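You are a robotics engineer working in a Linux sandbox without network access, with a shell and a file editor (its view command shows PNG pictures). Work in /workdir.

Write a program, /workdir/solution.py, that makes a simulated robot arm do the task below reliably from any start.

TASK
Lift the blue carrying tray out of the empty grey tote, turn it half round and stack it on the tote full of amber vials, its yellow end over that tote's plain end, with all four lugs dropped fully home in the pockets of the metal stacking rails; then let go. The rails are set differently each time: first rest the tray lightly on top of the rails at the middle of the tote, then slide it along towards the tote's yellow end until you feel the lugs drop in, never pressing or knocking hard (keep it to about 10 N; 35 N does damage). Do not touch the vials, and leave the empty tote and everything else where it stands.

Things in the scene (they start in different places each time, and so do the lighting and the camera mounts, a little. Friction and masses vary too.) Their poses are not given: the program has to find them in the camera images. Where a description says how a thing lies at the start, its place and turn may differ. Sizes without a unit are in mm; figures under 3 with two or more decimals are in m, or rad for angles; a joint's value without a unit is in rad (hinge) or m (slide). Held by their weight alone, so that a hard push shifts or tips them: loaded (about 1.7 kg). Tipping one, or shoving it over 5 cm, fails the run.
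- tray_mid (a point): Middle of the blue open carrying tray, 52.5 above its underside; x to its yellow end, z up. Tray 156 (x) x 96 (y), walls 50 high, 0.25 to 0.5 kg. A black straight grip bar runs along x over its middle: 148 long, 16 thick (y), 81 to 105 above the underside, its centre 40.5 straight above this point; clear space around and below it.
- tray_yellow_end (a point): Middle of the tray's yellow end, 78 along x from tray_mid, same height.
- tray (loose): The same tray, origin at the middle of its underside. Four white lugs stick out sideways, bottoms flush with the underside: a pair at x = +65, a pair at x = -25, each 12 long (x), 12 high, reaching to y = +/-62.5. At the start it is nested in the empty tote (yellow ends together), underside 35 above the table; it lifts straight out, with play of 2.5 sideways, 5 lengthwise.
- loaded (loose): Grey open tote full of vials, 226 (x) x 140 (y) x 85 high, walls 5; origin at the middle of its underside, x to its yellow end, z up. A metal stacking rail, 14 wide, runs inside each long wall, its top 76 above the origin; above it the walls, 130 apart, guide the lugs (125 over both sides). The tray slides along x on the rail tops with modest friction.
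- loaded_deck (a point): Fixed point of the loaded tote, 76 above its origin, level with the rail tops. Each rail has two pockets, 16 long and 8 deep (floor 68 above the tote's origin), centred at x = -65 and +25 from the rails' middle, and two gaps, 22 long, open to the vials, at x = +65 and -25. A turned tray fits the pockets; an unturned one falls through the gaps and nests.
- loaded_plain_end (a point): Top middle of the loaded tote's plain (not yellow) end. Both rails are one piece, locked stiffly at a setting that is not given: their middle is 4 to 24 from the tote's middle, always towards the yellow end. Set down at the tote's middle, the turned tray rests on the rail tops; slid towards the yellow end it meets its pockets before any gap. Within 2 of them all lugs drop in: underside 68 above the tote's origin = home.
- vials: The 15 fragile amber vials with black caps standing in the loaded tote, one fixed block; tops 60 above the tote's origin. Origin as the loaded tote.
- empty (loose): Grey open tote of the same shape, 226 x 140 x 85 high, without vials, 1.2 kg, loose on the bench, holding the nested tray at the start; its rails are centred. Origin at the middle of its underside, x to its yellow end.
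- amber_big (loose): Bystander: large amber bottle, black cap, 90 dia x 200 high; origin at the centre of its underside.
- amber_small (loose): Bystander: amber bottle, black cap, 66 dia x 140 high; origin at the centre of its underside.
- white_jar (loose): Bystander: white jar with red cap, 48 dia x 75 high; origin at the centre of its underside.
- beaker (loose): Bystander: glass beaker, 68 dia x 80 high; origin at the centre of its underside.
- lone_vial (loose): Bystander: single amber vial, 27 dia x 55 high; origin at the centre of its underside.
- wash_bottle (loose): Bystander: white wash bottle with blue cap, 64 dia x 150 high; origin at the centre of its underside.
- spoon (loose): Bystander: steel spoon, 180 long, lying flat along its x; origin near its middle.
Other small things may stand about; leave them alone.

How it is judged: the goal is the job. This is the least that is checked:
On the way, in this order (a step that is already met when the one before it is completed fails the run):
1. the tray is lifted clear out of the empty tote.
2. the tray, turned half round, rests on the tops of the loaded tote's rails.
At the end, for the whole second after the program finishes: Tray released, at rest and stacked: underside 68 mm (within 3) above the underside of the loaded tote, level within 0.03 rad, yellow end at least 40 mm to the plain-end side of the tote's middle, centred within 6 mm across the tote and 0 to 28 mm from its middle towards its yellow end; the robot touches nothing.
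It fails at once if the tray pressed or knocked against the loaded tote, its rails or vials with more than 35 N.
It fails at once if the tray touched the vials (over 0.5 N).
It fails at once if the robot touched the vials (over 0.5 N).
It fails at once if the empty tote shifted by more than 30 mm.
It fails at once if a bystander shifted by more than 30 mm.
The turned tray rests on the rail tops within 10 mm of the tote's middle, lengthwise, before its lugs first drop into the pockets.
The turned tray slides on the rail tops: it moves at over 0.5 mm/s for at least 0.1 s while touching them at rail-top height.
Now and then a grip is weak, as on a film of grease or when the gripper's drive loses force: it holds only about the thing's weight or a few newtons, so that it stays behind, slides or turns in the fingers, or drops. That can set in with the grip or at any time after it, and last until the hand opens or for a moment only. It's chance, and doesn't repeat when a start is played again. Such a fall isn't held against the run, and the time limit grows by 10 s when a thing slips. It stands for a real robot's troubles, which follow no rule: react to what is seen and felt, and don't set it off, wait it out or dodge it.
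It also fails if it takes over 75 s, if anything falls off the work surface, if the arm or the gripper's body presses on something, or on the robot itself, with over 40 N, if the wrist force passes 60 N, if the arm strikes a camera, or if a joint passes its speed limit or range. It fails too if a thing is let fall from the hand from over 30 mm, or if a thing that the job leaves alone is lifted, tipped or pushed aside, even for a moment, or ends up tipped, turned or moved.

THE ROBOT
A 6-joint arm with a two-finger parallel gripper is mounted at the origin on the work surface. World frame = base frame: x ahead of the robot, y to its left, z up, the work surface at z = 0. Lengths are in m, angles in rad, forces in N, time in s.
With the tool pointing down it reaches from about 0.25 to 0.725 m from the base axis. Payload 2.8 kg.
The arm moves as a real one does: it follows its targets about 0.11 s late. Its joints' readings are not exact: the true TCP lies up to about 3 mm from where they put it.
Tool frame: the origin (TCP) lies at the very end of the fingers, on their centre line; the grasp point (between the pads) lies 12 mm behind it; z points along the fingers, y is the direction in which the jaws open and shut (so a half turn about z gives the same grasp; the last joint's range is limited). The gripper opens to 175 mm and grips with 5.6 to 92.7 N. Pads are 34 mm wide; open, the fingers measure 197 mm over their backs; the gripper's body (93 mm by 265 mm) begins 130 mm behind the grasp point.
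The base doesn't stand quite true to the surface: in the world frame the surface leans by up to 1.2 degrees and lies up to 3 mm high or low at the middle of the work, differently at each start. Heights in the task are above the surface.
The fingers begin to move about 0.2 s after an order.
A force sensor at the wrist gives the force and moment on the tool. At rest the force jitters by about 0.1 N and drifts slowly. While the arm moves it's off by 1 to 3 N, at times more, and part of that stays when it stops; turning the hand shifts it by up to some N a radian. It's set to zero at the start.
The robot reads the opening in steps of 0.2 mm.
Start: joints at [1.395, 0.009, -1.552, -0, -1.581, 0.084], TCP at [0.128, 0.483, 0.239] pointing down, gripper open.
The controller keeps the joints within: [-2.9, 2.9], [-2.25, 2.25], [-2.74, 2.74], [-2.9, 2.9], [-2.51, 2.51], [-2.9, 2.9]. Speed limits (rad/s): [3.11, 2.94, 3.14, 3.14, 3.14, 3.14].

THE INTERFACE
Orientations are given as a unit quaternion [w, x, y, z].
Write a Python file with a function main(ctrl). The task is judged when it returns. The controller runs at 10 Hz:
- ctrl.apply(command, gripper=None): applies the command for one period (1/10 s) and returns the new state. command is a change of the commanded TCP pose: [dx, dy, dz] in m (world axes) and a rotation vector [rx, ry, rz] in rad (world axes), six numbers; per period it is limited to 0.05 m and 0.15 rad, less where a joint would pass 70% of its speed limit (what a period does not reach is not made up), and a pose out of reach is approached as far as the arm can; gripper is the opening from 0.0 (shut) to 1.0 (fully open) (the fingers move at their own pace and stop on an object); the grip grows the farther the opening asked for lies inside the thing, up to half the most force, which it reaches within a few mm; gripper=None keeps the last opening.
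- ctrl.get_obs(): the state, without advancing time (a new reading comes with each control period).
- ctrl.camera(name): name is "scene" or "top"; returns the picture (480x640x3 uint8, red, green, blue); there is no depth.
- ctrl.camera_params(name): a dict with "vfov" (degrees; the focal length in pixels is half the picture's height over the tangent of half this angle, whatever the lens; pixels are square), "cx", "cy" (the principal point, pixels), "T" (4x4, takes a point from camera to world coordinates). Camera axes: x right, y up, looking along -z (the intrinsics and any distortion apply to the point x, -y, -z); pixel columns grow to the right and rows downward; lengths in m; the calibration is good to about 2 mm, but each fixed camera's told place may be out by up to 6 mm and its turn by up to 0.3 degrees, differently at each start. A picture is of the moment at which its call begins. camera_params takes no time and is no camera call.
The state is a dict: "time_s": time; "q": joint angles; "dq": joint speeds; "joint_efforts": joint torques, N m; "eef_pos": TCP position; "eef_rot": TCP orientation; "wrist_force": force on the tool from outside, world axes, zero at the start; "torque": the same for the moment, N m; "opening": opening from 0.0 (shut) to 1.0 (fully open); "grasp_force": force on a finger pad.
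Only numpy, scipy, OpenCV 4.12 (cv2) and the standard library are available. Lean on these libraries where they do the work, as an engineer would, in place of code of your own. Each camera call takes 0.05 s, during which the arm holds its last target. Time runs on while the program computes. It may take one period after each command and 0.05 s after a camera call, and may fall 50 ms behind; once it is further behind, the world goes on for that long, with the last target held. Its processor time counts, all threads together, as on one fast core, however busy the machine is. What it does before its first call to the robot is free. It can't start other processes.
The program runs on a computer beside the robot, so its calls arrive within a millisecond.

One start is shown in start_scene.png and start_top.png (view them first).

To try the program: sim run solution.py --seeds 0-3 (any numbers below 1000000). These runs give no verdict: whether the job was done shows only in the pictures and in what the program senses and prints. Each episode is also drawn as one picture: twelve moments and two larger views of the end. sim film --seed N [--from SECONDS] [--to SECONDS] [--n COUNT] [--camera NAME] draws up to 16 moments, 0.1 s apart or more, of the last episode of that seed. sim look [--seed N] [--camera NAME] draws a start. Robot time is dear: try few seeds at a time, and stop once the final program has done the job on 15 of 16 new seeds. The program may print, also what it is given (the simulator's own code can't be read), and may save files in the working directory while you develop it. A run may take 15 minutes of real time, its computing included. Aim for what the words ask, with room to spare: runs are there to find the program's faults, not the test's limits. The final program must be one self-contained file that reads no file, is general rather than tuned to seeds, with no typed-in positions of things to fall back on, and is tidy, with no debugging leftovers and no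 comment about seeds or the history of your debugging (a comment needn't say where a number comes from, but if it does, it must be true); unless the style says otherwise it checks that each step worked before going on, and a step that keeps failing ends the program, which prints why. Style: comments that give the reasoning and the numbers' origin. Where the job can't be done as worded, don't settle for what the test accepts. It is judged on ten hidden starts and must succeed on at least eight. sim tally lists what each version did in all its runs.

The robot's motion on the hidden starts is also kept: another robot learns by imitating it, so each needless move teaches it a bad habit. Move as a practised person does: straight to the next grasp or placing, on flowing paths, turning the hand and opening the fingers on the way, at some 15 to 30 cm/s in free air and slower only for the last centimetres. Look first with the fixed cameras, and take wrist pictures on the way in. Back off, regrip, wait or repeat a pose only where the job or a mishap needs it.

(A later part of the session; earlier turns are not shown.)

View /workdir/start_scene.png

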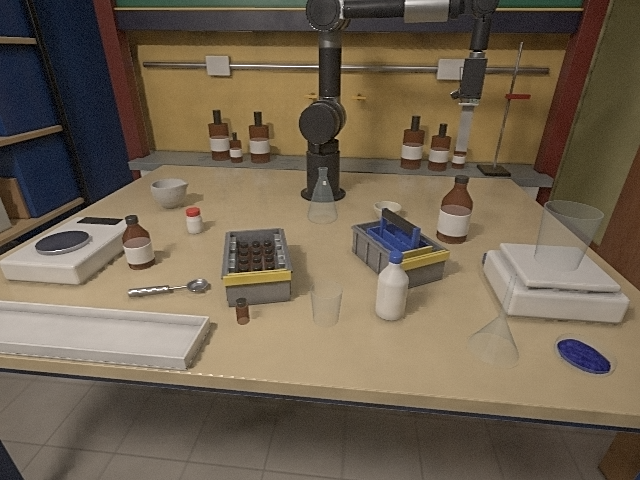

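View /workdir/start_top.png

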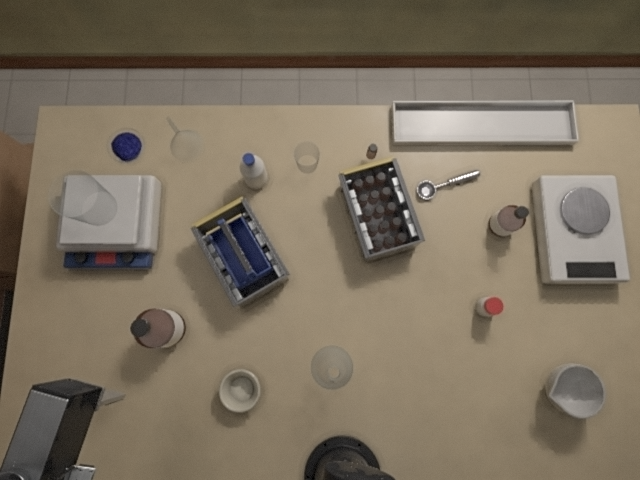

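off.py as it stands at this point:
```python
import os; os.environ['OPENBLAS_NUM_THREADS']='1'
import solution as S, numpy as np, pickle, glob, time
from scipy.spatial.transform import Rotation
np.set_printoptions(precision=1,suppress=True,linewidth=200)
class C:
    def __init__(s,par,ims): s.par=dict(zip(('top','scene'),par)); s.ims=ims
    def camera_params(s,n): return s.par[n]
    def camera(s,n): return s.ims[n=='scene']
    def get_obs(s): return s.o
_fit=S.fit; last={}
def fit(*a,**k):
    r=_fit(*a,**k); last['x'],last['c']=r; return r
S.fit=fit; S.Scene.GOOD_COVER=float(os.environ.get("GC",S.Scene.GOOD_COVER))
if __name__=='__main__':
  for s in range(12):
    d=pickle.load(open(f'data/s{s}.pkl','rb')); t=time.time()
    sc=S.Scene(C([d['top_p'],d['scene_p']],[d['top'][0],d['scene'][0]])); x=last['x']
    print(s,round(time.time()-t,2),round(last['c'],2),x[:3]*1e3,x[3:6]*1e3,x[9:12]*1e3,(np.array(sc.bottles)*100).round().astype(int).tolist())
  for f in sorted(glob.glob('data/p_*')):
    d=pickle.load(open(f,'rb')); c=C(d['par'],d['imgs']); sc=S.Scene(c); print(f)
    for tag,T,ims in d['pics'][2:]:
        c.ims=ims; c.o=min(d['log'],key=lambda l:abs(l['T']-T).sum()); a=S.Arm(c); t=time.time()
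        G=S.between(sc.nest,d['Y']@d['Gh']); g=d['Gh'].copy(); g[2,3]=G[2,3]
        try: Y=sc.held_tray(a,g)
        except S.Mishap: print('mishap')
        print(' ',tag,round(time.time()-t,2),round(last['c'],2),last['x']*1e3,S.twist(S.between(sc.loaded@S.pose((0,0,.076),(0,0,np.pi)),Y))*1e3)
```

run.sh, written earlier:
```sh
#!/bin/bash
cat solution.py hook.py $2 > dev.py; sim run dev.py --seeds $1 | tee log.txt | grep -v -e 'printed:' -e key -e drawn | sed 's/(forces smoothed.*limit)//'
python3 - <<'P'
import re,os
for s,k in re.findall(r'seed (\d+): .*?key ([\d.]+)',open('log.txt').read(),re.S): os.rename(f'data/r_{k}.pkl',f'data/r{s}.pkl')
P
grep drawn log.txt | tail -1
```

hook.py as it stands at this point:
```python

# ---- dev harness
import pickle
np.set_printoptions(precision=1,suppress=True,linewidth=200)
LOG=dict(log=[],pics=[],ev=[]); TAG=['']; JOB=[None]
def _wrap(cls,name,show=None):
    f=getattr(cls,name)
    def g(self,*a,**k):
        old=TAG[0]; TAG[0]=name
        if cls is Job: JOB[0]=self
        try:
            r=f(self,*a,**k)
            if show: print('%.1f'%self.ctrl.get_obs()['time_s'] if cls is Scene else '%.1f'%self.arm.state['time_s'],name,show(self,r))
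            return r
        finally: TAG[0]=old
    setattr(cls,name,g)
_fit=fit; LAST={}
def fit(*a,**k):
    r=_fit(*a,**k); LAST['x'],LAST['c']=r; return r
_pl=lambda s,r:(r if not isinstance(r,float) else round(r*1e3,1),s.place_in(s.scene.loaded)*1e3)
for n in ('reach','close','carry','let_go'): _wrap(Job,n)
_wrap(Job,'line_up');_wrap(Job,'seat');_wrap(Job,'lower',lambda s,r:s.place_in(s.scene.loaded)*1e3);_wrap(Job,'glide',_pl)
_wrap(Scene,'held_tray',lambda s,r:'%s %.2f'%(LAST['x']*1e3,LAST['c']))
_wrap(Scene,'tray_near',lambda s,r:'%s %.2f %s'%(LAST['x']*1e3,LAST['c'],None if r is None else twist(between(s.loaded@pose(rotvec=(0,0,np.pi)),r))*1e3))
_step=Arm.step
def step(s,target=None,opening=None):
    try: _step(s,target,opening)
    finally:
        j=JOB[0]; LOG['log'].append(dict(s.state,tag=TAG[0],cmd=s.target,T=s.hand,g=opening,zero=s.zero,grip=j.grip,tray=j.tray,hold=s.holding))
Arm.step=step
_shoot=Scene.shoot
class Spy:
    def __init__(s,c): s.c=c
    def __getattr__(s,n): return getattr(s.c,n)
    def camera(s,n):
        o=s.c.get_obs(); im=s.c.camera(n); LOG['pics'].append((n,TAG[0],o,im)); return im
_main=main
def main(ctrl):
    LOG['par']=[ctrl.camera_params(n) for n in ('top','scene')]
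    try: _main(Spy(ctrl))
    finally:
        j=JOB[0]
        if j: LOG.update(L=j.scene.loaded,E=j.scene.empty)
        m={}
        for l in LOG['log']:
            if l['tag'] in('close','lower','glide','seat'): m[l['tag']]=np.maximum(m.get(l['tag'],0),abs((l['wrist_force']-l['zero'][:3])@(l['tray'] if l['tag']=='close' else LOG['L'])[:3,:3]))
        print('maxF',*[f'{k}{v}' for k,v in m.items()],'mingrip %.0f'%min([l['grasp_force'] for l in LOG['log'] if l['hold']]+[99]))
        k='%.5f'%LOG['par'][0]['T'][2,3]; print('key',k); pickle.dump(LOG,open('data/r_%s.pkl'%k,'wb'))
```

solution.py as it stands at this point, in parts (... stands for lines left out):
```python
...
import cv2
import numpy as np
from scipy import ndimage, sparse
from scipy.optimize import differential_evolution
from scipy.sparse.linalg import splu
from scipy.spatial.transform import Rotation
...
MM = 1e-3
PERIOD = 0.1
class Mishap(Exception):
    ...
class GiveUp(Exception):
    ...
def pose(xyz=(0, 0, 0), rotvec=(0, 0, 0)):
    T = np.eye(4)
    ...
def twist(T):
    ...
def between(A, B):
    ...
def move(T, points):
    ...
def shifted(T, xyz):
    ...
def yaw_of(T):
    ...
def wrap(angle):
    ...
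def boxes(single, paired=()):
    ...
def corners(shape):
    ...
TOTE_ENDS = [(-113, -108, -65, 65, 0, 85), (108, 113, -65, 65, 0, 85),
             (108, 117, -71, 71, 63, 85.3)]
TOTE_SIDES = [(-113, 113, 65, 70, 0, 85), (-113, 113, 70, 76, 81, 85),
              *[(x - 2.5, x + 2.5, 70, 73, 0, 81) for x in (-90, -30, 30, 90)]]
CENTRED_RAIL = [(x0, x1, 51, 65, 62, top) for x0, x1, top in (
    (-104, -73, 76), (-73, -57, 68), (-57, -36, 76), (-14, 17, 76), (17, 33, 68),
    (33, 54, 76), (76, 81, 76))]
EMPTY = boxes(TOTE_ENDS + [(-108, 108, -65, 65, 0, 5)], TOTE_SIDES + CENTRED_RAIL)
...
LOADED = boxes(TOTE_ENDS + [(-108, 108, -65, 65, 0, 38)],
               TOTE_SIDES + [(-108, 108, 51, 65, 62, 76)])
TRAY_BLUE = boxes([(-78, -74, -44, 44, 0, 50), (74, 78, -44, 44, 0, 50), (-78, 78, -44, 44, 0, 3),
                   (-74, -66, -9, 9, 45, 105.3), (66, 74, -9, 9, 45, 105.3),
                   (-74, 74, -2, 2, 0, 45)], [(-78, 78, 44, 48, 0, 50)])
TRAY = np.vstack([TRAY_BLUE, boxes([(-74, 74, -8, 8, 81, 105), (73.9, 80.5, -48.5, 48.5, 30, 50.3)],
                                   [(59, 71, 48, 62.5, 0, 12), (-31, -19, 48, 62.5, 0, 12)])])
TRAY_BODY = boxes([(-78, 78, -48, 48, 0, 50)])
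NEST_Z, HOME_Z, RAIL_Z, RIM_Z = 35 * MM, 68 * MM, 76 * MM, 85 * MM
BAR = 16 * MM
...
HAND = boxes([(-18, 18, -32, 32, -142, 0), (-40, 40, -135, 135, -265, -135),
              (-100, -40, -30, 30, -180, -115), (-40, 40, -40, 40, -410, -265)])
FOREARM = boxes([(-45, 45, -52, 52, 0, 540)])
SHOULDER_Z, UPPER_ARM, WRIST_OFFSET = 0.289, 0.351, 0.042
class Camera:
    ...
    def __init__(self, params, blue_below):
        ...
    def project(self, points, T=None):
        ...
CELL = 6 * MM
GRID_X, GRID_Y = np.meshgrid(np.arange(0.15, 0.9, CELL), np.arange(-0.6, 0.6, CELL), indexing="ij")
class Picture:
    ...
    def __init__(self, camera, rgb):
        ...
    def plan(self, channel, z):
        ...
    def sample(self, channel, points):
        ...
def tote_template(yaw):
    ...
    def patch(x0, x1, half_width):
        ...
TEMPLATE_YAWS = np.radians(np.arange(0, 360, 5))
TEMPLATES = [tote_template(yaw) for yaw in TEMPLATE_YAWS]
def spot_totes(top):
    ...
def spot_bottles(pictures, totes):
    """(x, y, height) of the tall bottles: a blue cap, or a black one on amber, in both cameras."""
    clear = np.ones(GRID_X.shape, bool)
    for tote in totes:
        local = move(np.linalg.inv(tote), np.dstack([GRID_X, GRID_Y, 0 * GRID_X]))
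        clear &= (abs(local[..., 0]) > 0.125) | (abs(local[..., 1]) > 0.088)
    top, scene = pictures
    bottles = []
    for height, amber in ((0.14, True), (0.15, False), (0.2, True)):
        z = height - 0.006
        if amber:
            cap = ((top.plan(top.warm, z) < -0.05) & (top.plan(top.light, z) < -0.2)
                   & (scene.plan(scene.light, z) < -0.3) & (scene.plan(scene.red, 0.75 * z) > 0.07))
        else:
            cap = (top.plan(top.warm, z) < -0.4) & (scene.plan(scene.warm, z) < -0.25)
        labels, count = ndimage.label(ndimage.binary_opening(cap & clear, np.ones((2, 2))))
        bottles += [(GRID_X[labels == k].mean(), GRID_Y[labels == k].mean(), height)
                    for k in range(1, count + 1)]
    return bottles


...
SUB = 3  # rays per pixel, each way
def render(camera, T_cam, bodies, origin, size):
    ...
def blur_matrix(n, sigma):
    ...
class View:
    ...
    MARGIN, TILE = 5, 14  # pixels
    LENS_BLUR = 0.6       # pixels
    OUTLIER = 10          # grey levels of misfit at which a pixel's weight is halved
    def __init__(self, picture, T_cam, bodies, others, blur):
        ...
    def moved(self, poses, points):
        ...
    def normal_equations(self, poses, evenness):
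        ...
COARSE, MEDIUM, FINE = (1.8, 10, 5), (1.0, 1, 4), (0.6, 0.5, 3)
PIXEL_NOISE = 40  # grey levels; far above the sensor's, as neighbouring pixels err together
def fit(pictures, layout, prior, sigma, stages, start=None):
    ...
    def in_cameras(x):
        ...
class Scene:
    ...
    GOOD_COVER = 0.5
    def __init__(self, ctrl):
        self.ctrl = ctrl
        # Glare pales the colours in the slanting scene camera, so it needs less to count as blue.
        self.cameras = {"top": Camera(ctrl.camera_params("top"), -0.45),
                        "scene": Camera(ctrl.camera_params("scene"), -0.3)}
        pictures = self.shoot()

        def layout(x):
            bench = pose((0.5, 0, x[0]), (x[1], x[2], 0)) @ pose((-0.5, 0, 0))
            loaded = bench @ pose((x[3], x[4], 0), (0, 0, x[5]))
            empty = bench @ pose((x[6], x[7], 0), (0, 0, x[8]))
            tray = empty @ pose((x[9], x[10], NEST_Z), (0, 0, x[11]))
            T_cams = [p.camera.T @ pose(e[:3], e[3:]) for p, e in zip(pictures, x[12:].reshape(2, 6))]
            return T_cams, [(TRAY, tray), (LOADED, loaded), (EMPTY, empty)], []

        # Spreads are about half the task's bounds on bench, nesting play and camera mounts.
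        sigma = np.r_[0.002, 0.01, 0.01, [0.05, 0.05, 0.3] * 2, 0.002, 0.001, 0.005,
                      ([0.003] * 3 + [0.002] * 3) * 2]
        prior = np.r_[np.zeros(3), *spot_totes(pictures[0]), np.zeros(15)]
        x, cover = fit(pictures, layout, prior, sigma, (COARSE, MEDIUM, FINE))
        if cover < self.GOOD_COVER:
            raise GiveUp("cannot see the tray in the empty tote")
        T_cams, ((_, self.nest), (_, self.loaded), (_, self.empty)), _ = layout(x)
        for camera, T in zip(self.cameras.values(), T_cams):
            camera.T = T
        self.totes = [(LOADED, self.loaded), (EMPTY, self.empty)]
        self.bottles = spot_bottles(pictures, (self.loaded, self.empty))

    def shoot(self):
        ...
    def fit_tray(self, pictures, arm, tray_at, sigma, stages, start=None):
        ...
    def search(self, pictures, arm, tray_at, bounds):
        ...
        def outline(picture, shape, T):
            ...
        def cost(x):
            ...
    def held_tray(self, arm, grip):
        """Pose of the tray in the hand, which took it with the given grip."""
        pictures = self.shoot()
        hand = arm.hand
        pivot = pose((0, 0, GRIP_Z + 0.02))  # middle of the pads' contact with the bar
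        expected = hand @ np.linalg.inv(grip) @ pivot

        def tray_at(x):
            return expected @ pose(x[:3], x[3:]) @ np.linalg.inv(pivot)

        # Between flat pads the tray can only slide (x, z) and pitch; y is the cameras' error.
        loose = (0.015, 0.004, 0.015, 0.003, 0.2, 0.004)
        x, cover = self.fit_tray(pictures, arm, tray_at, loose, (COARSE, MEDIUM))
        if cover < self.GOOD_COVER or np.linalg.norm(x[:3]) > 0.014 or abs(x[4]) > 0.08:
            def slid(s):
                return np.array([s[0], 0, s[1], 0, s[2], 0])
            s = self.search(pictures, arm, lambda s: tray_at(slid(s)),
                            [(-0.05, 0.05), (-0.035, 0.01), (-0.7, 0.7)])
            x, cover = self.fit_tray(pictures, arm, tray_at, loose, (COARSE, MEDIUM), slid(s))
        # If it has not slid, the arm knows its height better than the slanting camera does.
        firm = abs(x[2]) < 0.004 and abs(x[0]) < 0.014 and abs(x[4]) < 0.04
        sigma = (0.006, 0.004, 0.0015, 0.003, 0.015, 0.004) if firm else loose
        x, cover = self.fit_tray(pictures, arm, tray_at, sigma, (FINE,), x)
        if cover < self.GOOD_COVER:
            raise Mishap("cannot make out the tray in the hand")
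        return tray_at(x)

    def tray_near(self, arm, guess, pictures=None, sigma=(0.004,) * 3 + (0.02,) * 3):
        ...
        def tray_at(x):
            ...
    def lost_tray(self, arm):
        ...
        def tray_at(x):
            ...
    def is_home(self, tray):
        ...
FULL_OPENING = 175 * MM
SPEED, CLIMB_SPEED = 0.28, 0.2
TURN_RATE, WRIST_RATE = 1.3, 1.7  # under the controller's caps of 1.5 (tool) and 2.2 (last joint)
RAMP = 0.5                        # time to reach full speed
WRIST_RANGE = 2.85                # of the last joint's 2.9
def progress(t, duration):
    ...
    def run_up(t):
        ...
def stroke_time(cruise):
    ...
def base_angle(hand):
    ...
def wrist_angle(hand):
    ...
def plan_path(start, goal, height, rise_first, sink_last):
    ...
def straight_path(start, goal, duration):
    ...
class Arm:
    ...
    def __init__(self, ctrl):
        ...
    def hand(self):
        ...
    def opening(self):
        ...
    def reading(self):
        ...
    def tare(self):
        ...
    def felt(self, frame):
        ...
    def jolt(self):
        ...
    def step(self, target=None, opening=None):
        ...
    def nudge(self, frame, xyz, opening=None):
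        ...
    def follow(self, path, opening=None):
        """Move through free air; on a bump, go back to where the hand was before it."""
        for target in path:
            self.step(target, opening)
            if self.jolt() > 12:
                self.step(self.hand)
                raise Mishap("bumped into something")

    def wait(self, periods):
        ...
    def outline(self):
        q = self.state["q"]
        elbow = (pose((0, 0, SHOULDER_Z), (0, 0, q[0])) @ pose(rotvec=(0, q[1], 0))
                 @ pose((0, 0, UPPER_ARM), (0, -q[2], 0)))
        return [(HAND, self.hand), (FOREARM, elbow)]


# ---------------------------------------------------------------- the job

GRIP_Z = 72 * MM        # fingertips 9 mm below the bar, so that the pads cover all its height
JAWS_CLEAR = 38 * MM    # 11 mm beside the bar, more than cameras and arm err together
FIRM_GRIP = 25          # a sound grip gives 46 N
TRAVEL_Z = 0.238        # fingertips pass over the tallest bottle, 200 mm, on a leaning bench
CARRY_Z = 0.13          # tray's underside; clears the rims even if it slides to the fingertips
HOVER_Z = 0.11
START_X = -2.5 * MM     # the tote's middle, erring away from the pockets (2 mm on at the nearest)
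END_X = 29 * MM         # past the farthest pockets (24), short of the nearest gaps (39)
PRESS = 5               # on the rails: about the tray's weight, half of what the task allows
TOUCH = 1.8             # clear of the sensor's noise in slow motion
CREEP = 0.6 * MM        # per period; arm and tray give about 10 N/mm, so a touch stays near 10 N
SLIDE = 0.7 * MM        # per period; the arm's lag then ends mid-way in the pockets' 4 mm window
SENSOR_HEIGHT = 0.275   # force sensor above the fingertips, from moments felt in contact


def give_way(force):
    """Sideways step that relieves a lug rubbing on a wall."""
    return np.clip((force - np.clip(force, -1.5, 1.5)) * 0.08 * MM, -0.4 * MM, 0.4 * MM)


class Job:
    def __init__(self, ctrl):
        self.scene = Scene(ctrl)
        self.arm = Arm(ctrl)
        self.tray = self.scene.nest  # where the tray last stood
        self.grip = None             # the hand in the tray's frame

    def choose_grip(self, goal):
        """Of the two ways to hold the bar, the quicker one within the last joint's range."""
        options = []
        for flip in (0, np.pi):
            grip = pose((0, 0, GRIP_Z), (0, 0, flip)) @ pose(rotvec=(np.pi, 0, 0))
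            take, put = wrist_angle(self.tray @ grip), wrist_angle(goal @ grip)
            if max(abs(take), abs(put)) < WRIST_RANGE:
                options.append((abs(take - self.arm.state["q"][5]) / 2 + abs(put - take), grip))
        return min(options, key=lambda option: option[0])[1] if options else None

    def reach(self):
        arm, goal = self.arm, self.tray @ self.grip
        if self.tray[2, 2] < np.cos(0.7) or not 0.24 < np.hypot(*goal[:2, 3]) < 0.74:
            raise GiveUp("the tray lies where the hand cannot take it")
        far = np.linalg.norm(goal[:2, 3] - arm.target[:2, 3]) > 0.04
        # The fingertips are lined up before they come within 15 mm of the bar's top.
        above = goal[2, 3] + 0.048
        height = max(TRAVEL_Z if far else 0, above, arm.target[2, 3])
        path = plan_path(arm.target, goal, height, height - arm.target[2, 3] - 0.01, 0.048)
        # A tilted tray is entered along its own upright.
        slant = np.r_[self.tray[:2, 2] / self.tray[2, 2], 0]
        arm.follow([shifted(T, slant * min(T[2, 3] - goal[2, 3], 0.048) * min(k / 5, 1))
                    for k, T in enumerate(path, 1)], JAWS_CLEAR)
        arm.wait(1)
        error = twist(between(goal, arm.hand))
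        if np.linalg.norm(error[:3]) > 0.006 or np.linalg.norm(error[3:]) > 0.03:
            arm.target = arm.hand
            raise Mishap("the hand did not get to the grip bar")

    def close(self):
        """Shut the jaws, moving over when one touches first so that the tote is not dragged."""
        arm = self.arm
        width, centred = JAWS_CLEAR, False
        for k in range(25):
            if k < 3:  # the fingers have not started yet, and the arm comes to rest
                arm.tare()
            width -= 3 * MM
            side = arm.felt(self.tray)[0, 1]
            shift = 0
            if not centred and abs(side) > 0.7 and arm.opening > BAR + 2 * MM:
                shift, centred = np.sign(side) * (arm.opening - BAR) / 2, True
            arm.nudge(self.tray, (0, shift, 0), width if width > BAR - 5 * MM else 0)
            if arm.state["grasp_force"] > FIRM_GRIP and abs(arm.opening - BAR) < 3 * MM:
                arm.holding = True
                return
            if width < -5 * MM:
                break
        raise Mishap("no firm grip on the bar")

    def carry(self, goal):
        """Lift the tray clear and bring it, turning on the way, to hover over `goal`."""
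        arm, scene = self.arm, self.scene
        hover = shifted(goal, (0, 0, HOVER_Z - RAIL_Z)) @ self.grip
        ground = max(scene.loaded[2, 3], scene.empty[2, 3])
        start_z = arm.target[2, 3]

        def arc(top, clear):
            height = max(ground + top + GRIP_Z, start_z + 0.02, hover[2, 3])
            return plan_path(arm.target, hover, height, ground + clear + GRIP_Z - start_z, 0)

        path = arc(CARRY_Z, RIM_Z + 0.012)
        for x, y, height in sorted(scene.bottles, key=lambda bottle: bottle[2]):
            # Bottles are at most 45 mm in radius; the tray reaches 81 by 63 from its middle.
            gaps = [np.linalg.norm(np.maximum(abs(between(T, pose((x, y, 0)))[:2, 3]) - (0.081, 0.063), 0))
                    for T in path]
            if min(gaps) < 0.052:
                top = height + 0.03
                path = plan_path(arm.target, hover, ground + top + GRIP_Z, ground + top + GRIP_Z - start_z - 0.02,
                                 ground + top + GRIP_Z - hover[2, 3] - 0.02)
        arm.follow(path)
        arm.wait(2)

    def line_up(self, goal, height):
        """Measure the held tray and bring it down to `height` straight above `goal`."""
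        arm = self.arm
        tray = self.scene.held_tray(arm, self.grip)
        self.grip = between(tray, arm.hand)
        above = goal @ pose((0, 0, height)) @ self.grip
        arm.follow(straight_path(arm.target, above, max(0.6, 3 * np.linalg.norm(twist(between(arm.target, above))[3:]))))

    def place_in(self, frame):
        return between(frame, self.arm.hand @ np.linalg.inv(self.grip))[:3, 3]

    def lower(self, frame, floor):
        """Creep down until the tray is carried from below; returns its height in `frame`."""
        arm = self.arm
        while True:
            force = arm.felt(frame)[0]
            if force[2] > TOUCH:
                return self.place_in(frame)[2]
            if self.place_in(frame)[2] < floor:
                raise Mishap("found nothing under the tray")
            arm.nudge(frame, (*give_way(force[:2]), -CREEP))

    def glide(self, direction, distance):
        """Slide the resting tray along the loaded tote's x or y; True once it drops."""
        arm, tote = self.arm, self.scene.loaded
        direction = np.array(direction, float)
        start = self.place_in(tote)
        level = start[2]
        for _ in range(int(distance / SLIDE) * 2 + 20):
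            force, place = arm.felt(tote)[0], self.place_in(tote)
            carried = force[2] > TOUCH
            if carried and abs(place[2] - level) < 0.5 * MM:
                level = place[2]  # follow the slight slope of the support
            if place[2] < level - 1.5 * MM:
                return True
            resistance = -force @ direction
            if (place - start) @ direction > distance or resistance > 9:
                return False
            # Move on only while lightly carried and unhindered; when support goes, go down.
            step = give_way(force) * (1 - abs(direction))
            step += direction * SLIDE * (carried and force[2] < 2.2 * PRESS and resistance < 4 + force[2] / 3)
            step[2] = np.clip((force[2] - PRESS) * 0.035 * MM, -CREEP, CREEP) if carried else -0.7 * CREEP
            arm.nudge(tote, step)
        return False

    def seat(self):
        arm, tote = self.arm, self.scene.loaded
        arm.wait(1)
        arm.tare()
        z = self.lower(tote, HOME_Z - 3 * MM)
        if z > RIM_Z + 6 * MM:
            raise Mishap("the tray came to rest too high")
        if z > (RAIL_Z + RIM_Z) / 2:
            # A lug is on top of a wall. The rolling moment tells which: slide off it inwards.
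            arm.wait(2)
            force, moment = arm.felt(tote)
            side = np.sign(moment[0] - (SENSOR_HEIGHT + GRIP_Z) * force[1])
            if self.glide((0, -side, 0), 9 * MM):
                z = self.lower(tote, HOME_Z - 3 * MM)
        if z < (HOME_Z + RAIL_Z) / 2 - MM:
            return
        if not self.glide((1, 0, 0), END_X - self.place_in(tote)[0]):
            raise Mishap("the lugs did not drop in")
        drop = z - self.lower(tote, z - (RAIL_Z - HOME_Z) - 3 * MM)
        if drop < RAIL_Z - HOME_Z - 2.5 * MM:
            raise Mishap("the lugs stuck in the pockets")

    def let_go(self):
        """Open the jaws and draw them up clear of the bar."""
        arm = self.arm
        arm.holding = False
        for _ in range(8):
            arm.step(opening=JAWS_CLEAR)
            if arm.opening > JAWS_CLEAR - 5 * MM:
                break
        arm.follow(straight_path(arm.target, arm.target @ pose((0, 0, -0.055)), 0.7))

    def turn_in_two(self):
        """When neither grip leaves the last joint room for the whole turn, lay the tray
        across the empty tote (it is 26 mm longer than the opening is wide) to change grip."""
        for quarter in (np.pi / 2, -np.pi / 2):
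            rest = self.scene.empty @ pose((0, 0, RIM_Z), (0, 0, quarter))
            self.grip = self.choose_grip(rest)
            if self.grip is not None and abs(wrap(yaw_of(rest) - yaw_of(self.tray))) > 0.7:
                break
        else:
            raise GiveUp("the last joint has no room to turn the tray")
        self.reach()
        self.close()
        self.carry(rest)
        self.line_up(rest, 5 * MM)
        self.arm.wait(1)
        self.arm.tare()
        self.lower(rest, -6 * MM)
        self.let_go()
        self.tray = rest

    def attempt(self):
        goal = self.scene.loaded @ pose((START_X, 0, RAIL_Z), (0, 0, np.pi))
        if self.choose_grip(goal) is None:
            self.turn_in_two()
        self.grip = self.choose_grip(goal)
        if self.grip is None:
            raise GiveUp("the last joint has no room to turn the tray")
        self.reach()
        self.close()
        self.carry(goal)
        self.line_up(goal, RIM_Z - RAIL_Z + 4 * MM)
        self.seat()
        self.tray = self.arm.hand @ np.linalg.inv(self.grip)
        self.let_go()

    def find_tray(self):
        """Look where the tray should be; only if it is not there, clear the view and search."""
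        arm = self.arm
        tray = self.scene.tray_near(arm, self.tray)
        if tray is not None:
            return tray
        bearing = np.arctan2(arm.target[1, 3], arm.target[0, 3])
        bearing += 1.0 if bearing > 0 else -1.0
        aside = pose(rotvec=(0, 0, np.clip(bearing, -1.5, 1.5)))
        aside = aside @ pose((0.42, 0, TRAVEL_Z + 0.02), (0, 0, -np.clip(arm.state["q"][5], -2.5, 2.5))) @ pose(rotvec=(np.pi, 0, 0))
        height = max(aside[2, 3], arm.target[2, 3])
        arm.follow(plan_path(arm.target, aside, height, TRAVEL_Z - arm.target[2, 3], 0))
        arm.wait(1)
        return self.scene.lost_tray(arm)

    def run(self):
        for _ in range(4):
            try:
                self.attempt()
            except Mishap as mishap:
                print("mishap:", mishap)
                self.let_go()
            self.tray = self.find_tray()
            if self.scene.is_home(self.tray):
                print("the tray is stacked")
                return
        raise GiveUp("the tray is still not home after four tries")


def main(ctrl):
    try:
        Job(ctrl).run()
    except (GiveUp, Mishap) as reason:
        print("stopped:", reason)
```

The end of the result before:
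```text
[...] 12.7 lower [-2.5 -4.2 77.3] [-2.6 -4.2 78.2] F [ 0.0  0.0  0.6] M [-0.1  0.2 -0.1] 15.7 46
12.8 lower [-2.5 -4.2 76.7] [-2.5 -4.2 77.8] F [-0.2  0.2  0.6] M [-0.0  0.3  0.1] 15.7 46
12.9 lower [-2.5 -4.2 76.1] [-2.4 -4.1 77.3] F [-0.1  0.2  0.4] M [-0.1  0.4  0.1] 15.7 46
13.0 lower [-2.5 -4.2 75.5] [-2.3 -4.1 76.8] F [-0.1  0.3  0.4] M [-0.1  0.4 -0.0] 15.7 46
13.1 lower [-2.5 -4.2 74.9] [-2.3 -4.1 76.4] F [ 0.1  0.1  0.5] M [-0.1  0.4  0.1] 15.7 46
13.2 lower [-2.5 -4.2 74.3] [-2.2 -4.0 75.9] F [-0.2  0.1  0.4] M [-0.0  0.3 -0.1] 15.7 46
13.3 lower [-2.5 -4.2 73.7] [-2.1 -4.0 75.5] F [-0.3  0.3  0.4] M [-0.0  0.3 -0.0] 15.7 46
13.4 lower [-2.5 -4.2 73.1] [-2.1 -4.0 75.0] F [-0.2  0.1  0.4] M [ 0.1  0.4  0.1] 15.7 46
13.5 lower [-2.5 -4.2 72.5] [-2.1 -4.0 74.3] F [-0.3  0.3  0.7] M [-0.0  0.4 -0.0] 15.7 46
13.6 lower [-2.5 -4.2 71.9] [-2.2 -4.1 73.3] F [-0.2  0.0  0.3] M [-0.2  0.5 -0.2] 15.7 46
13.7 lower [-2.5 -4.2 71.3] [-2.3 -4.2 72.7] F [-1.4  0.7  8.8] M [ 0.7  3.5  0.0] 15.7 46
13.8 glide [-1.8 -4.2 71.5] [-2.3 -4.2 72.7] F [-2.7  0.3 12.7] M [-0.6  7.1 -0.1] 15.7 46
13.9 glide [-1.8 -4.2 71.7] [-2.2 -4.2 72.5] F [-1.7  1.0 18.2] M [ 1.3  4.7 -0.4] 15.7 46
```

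```bash
cd /workdir; python3 - <<'E'
s=open('solution.py').read()
s=s.replace('''                   & (scene.plan(scene.light, z) < -0.3) & (scene.plan(scene.red, 0.75 * z) > 0.07))''',
'''                   & (cv2.blur(top.plan(top.red, 0.75 * z), (11, 11)) > 0.01)
                   & (scene.plan(scene.light, z) < -0.3) & (scene.plan(scene.red, 0.75 * z) > 0.07))''')
s=s.replace('''        if cover < self.GOOD_COVER:
            raise Mishap("cannot make out the tray in the hand")
        return tray_at(x)
''','''        return tray_at(x) if cover > self.GOOD_COVER else None
''').replace('''"""Pose of the tray in the hand, which took it with the given grip."""''','''"""Pose of the tray in the hand, which took it with the given grip; None if unclear."""''')
a=s.index("# ---------------------------------------------------------------- the job")
s=s[:a]+'''# ---------------------------------------------------------------- the job

GRIP_Z = 72 * MM        # fingertips 9 mm below the bar, so that the pads cover all its height
JAWS_CLEAR = 38 * MM    # 11 mm beside the bar, more than cameras and arm err together
OVER_BAR = 48 * MM      # rise from the grip that puts the fingertips 15 mm above the bar
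FIRM_GRIP = 38          # a sound grip reads 46 N
TRAVEL_Z = 0.238        # fingertips pass over the tallest bottle, 200 mm, on a leaning bench
CARRY_Z = 0.13          # tray's underside; clears the rims even if it slides to the fingertips
HOVER = 34 * MM         # over the rails while the held tray is measured
START_X = -2.5 * MM     # the tote's middle, erring away from the pockets (2 mm on at the nearest)
END_X = 30 * MM         # past the farthest pockets (24), short of the nearest gaps (39)
PRESS = 5               # on the rails: about the tray's weight, half of what the task allows
TOUCH = 1.8             # clear of the sensor's noise in slow motion
# In contact the arm was measured to push with 10 to 15 N for each mm that its target lies
# inside the support, and it reacts two periods late.
CREEP = 0.5 * MM        # per period, so that a touch peaks near 10 N
PRELOAD = 0.5 * MM      # target below the support for a light rest
SLIDE = 0.7 * MM        # per period; a drop is then felt well inside the pockets' 4 mm window
SENSOR_HEIGHT = 0.275   # force sensor above the fingertips, from moments felt in contact


def give_way(force):
    """Sideways step that relieves a lug rubbing on a wall."""
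    return np.clip((force - np.clip(force, -2, 2)) * 0.08 * MM, -0.4 * MM, 0.4 * MM)


class Job:
    def __init__(self, ctrl):
        self.scene = Scene(ctrl)
        self.arm = Arm(ctrl)
        self.tray = self.scene.nest  # where the tray stands, or would if it left the hand now
        self.grip = None             # the hand in the tray's frame

    def place_in(self, frame):
        """Position of the held tray in `frame`."""
        return between(frame, self.arm.hand @ np.linalg.inv(self.grip))[:3, 3]

    def sag(self):
        """How far the hand's target lies below the hand."""
        return self.arm.hand[2, 3] - self.arm.target[2, 3]

    def choose_grip(self, goal):
        """Of the two ways to hold the bar, the quicker one within the last joint's range."""
        options = []
        for flip in (0, np.pi):
            grip = pose((0, 0, GRIP_Z), (0, 0, flip)) @ pose(rotvec=(np.pi, 0, 0))
            take, put = wrist_angle(self.tray @ grip), wrist_angle(goal @ grip)
            if max(abs(take), abs(put)) < WRIST_RANGE:
                options.append((abs(take - self.arm.state["q"][5]) / 2 + abs(put - take), grip))
        return min(options, key=lambda option: option[0])[1] if options else None

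    def reach(self):
        """Bring the open fingers down either side of the bar."""
        arm, goal = self.arm, self.tray @ self.grip
        if self.tray[2, 2] < np.cos(0.7) or not 0.24 < np.hypot(*goal[:2, 3]) < 0.74:
            raise GiveUp("the tray lies where the hand cannot take it")
        away = twist(between(goal, arm.target))
        if np.linalg.norm(away[:2]) < 0.008 and np.linalg.norm(away[3:]) < 0.1:  # still over the bar
            path = straight_path(arm.target, goal, stroke_time(abs(away[2]) / CLIMB_SPEED))
        else:
            far = np.linalg.norm(goal[:2, 3] - arm.target[:2, 3]) > 0.04
            height = max(TRAVEL_Z if far else 0, goal[2, 3] + OVER_BAR + 0.01, arm.target[2, 3])
            path = plan_path(arm.target, goal, height, height - arm.target[2, 3] - 0.01, OVER_BAR)
            # A tilted tray is entered along its own upright.
            slant = np.r_[self.tray[:2, 2] / self.tray[2, 2], 0]
            path = [shifted(T, slant * min(T[2, 3] - goal[2, 3], OVER_BAR) * min(2 * k / len(path), 1))
                    for k, T in enumerate(path, 1)]
        arm.follow(path, JAWS_CLEAR)
        arm.wait(1)
        error = twist(between(goal, arm.hand))
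        if np.linalg.norm(error[:3]) > 0.006 or np.linalg.norm(error[3:]) > 0.03:
            arm.target = arm.hand
            raise Mishap("the hand did not get to the grip bar")

    def close(self):
        """Shut the jaws. If one touches early, move over so that the tote is not dragged."""
        arm = self.arm
        width, centred = JAWS_CLEAR, False
        while width > 0:
            if width > JAWS_CLEAR - 8 * MM:  # the fingers have not started, the arm comes to rest
                arm.tare()
            side, offset = arm.felt(self.tray)[0, 1], (arm.opening - BAR) / 2
            if not centred and abs(side) > 0.7 and offset > 1.5 * MM:  # less is within the tray's play
                centred = True
                for _ in range(2):
                    arm.nudge(self.tray, (0, np.sign(side) * offset / 2, 0), max(width, BAR + 3 * MM))
            width -= 3 * MM
            arm.step(opening=width if width > BAR - 3 * MM else 0)
            if arm.state["grasp_force"] > FIRM_GRIP and abs(arm.opening - BAR) < 3 * MM:
                arm.holding = True
                self.grip[2, 3] = between(self.tray, arm.hand)[2, 3]  # the arm settles within 2 mm
                return
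        raise Mishap("no firm grip on the bar")

    def carry(self, goal):
        """Lift the tray clear and bring it, turning on the way, to hover over `goal`."""
        arm, scene, start = self.arm, self.scene, self.arm.target
        hover = shifted(goal, (0, 0, HOVER)) @ self.grip
        level = max(scene.loaded[2, 3], scene.empty[2, 3]) + GRIP_Z  # hand, with the tray on the bench
        near = np.linalg.norm(hover[:2, 3] - start[:2, 3]) < 0.04
        height = max(0 if near else level + CARRY_Z, start[2, 3] + 0.02, hover[2, 3])
        path = plan_path(start, hover, height, max(level + RIM_Z - start[2, 3], 0) + 0.012, 0)
        for x, y, tall in sorted(scene.bottles, key=lambda bottle: bottle[2]):
            # The tray reaches 81 by 63 mm from its middle; bottles are at most 45 mm in radius.
            bottle = np.array([between(T, pose((x, y, T[2, 3])))[:2, 3] for T in path])
            if np.linalg.norm(np.maximum(abs(bottle) - (0.081, 0.063), 0), axis=1).min() < 0.05:
                height = level + tall + 0.03
                path = plan_path(start, hover, height, height - start[2, 3] - 0.02,
                                 height - hover[2, 3] - 0.02)
        for target in path:
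            if arm.state["grasp_force"] < FIRM_GRIP and np.linalg.norm(arm.target[:2, 3] - start[:2, 3]) < 0.01:
                self.put_back(start)
                raise Mishap("the grip went weak while lifting")
            arm.follow([target])
        arm.wait(2)
        self.tray = goal

    def put_back(self, start):
        """Return the tray to where it was lifted from, while the failing grip still holds it."""
        arm = self.arm
        arm.step(shifted(start, (0, 0, arm.hand[2, 3] - start[2, 3])))
        # The last tare was without the tray's weight, so pushing on a support reads positive.
        while arm.target[2, 3] > start[2, 3] and arm.felt(self.tray)[0, 2] < 2 * TOUCH:
            # A weak grip cannot press hard; one that has recovered can, so go slowly then.
            step = (6 if arm.state["grasp_force"] < FIRM_GRIP else 1.2) * MM
            arm.step(shifted(arm.target, (0, 0, -min(step, arm.target[2, 3] - start[2, 3] + 1e-6))))
        arm.wait(1)

    def line_up(self, goal, height):
        """Measure the held tray and bring it down to `height` straight above `goal`."""
        arm = self.arm
        tray = self.scene.held_tray(arm, self.grip)
        if tray is None:
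            arm.wait(1)  # notices a tray that has just dropped out
            tray = self.scene.held_tray(arm, self.grip)
        if tray is None:
            raise GiveUp("cannot make out the tray in the hand")
        self.grip = between(tray, arm.hand)
        above = goal @ pose((0, 0, height)) @ self.grip
        turn = np.linalg.norm(twist(between(arm.target, above))[3:])
        if turn > 0.08:  # it has swung in the fingers: level it before its low end nears the tote
            level = shifted(above, (0, 0, max(HOVER - height, 0)))
            arm.follow(straight_path(arm.target, level, stroke_time(turn / 0.6)))
        arm.follow(straight_path(arm.target, above, 0.6))
        arm.wait(1)
        arm.tare()

    def lower(self, frame, floor, free_above=np.inf):
        """Creep down until the tray rests lightly; returns its height in `frame`."""
        arm = self.arm
        while True:
            force, z = arm.felt(frame)[0], self.place_in(frame)[2]
            if force[2] > TOUCH:
                arm.nudge(frame, (0, 0, max(self.sag() - PRELOAD, 0)))  # take back the lagging travel
                return z
            if z < floor:
                raise Mishap("found nothing under the tray")
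            quick = z - self.sag() > free_above
            arm.nudge(frame, (*give_way(force[:2]), -CREEP * (2 if quick else 1)))

    def glide(self, direction, distance):
        """Slide the resting tray along the loaded tote's x or y; True once it drops.

        The joints stick when they stop and then break free with a jerk, so the slide is kept
        going, even for the first moments after the support seems to have gone.
        """
        arm, tote, direction = self.arm, self.scene.loaded, np.array(direction, float)
        start = self.place_in(tote)
        level, unsupported, hindered = start[2], 0, 0
        for _ in range(int(2 * distance / SLIDE) + 20):
            force, place = arm.felt(tote)[0], self.place_in(tote)
            unsupported = 0 if force[2] > TOUCH else unsupported + 1
            hindered = hindered + 1 if -force @ direction > 3 + 0.45 * force[2] else 0
            if not unsupported:
                level += np.clip(place[2] - level, -0.1 * MM, 0.1 * MM)  # the support's slight slope
            if place[2] < level - 1.3 * MM and (unsupported or hindered):
                return True
            if (place - start) @ direction > distance or hindered > 5:
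                break
            step = give_way(force) * (1 - abs(direction))
            if unsupported:
                step += direction * SLIDE / 2 * (unsupported <= 5)
                step[2] = -0.7 * CREEP
            else:
                step += direction * SLIDE * (not hindered)
                ease = np.clip((force[2] - PRESS) * 0.025 * MM, -CREEP, CREEP)
                step[2] = max(ease, self.sag() - 2 * PRELOAD)
            arm.nudge(tote, step)
        return False

    def seat(self):
        """Rest the tray on the rails, slide it to the pockets and lower it home."""
        arm, tote = self.arm, self.scene.loaded
        z = self.lower(tote, HOME_Z - 3 * MM)
        if z > RIM_Z + 6 * MM:
            raise Mishap("the tray came to rest too high")
        if z > (RAIL_Z + RIM_Z) / 2:
            # A lug is on top of a wall. The rolling moment tells which: slide off it inwards.
            arm.wait(1)
            force, moment = arm.felt(tote)
            side = np.sign(moment[0] - (SENSOR_HEIGHT + GRIP_Z) * force[1])
            if self.glide((0, -side, 0), 9 * MM):
                z = self.lower(tote, HOME_Z - 3 * MM)
        if not self.glide((1, 0, 0), END_X - self.place_in(tote)[0]):
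            raise Mishap("the lugs did not drop in")
        home = z - (RAIL_Z - HOME_Z)
        if self.lower(tote, home - 3 * MM, home + 3 * MM) > home + 2.5 * MM:
            raise Mishap("the lugs stuck part-way down")

    def let_go(self):
        arm = self.arm
        if arm.holding and arm.opening > BAR / 2:
            self.tray = arm.hand @ np.linalg.inv(self.grip)
        arm.holding = False
        for _ in range(8):
            arm.step(opening=JAWS_CLEAR)
            if arm.opening > JAWS_CLEAR - 5 * MM:
                return
        raise GiveUp("the fingers do not open")

    def withdraw(self):
        arm = self.arm
        arm.follow(straight_path(arm.target, arm.target @ pose((0, 0, -OVER_BAR - 0.01)), 0.8))

    def take_to(self, goal, height):
        self.reach()
        self.close()
        self.carry(goal)
        self.line_up(goal, height)

    def change_grip(self):
        """When neither grip leaves the last joint room for the whole turn, make it in two,
        resting the tray across the empty tote: it is 26 mm longer than the opening is wide."""
        for quarter in (np.pi / 2, -np.pi / 2):
            rest = self.scene.empty @ pose((0, 0, RIM_Z), (0, 0, quarter))
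            self.grip = self.choose_grip(rest)
            if self.grip is not None:
                self.take_to(rest, 5 * MM)
                self.lower(rest, -6 * MM)
                self.let_go()
                return

    def stack(self):
        goal = self.scene.loaded @ pose((START_X, 0, RAIL_Z), (0, 0, np.pi))
        if self.choose_grip(goal) is None:
            self.change_grip()
        self.grip = self.choose_grip(goal)
        if self.grip is None:
            raise GiveUp("the last joint has no room to turn the tray")
        self.take_to(goal, RIM_Z - RAIL_Z + 4 * MM)
        self.seat()
        self.let_go()
        self.withdraw()
        if self.scene.tray_near(self.arm, self.tray) is None:
            raise Mishap("the tray is not where the hand left it")

    def find_tray(self):
        """Look where the tray should be; only if it is not there, clear the view and search."""
        arm = self.arm
        tray = self.scene.tray_near(arm, self.tray)
        if tray is not None:
            return tray
        bearing = np.arctan2(arm.target[1, 3], arm.target[0, 3])
        bearing = np.clip(bearing + np.copysign(1.0, bearing), -1.5, 1.5)
        wrist = np.clip(arm.state["q"][5], -2.5, 2.5)
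        aside = (pose(rotvec=(0, 0, bearing)) @ pose((0.42, 0, TRAVEL_Z), (0, 0, -wrist))
                 @ pose(rotvec=(np.pi, 0, 0)))
        height = max(TRAVEL_Z, arm.target[2, 3])
        arm.follow(plan_path(arm.target, aside, height, height - arm.target[2, 3] - 0.01, 0))
        arm.wait(1)
        return self.scene.lost_tray(arm)

    def run(self):
        for _ in range(5):
            try:
                self.stack()
                return
            except Mishap as mishap:
                print("mishap:", mishap)
            self.let_go()
            self.tray = self.find_tray()
            if self.scene.is_home(self.tray):
                if self.arm.target[2, 3] < self.tray[2, 3] + GRIP_Z + OVER_BAR:
                    self.withdraw()
                return
        raise GiveUp("the tray is still not home after five tries")


def main(ctrl):
    try:
        Job(ctrl).run()
        print("the tray is stacked")
    except (GiveUp, Mishap) as reason:
        print("stopped:", reason)
'''
s=s.replace('''        """Move through free air; on a bump, go back to where the hand was before it."""''','''        """Move through free air, stopping at a bump."""''')
s=s.replace('''                raise Mishap("bumped into something")''','''                if self.holding:  # opening here would drop the tray
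                    raise GiveUp("the tray bumped into something")
                raise Mishap("the hand bumped into something")''')
open('solution.py','w').write(s)
h=open('hook.py').read()
h=h.replace("'let_go'):","'let_go','withdraw','put_back'):").replace("_wrap(Job,'line_up')","_wrap(Job,'carry',lambda s,r:'top %.0f'%(1e3*max(l['cmd'][2,3]-GRIP_Z for l in LOG['log'] if l['tag']=='carry')));_wrap(Job,'line_up')").replace("'close','carry','let","'close','let")
open('hook.py','w').write(h)
E
python3 off.py | head -12 | cut -d']' -f4-; ./run.sh 0-3
```

```text
 [[61, -42, 14], [79, 26, 15]]
 [[27, 35, 14], [63, -40, 14], [79, 31, 15], [28, 34, 20]]
 [[37, 42, 14], [62, -42, 14], [78, 26, 15], [37, 40, 20]]
 [[68, -46, 14], [78, 22, 15], [42, 47, 20]]
 [[41, 58, 14], [59, -44, 14], [75, 31, 15], [41, 54, 20], [48, 53, 20]]
 [[66, -44, 14], [74, 25, 15], [43, 48, 20]]
 [[39, 44, 14], [64, -46, 14], [80, 24, 15], [39, 41, 20]]
 [[63, -45, 14], [78, 24, 15], [39, 46, 20]]
 [[66, -45, 14], [73, 22, 15], [41, 43, 20]]
 [[62, -44, 14], [76, 23, 15], [42, 45, 20]]
 [[62, -46, 14], [82, 27, 15], [41, 44, 20]]
 [[38, 49, 14], [62, -45, 14], [76, 25, 15], [38, 46, 20]]
seed 0: ran (16.83 s, 1.03 s of it while the program computed)
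  peaks : {'wrist_N': 5.91, 'joint_speed': 0.42}
    8.2 carry top 136
    8.4 held_tray [ 1.1 -1.9  1.7 -0.1 -4.5 -0.8] 0.86
    11.5 lower [-2.2  0.4 78.6]
    12.9 glide (True, array([ 4.4, -0.4, 77.1]))
    14.1 lower [ 5.2  0.5 70.5]
    15.5 tray_near [ 0.1  0.6  0.2 12.  -8.8 -0.9] 0.82 [-5.1  0.1 70.7 11.5 -7.  -0.9]
    the tray is stacked
    maxF close[0.6 1.  1.2] lower[0.5 0.9 5.4] glide[0.9 2.  8.4] mingrip 46
seed 1: ran (19.44 s, 0.94 s of it while the program computed)
  peaks : {'wrist_N': 7.35, 'joint_speed': 0.33}
    9.1 carry top 131
    9.3 held_tray [-5.  -4.  -0.9  0.2  6.5 -0.6] 0.88
    12.4 lower [-2.4 -0.3 78.3]
    15.7 glide (True, array([17.4,  0.5, 76. ]))
    16.8 lower [18.4  0.  69.8]
    18.1 tray_near [ 0.  -0.6  0.4  2.4 -2.5 -4.8] 0.88 [-18.4  -0.6  70.2   2.4  -2.3  -4.9]
    the tray is stacked
    maxF close[0.2 0.5 1.1] lower[0.8 0.6 4.8] glide[ 1.7  2.5 11.8] mingrip 46
seed 2: ran (19.61 s, 0.91 s of it while the program computed)
  peaks : {'wrist_N': 12.64, 'joint_speed': 0.24}
    9.0 carry top 132
    9.1 held_tray [ 1.7 -1.5  0.1 -0.4  2.9 -0.6] 0.90
    13.0 lower [-2.2  0.  74.4]
    15.8 glide (True, array([12.8, -0.6, 72.8]))
    16.9 lower [13.8 -0.4 66.6]
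    18.3 tray_near [ 0.4  0.6 -0.7  6.6 -3.3 -3.1] 0.87 [-13.4   1.   65.9   6.3  -2.6  -3.2]
    the tray is stacked
    maxF close[0.5 1.4 4.1] lower[1.5 0.9 6.8] glide[ 5.9  4.  16.8] mingrip 46
seed 3: ran (18.71 s, 0.91 s of it while the program computed)
  peaks : {'wrist_N': 11.06, 'joint_speed': 0.44}
    7.9 carry top 129
    8.1 held_tray [1.1 1.3 0.4 0.3 1.8 0.4] 0.85
    11.8 lower [-2.3  0.4 75.3]
    14.8 glide (True, array([14.8,  0.9, 73.8]))
    16.1 lower [15.6  0.5 67.4]
    17.4 tray_near [ 0.3  0.6 -0.4 13.2  5.  -4.5] 0.86 [-15.3   0.1  67.   12.8   6.5  -4.6]
    the tray is stacked
    maxF close[0.4 2.5 1.3] lower[1.8 1.4 9.8] glide[ 4.9  2.  15.8] mingrip 46
4 run
seed 3 drawn, picture: /workdir/pics/film_23_3.png
```

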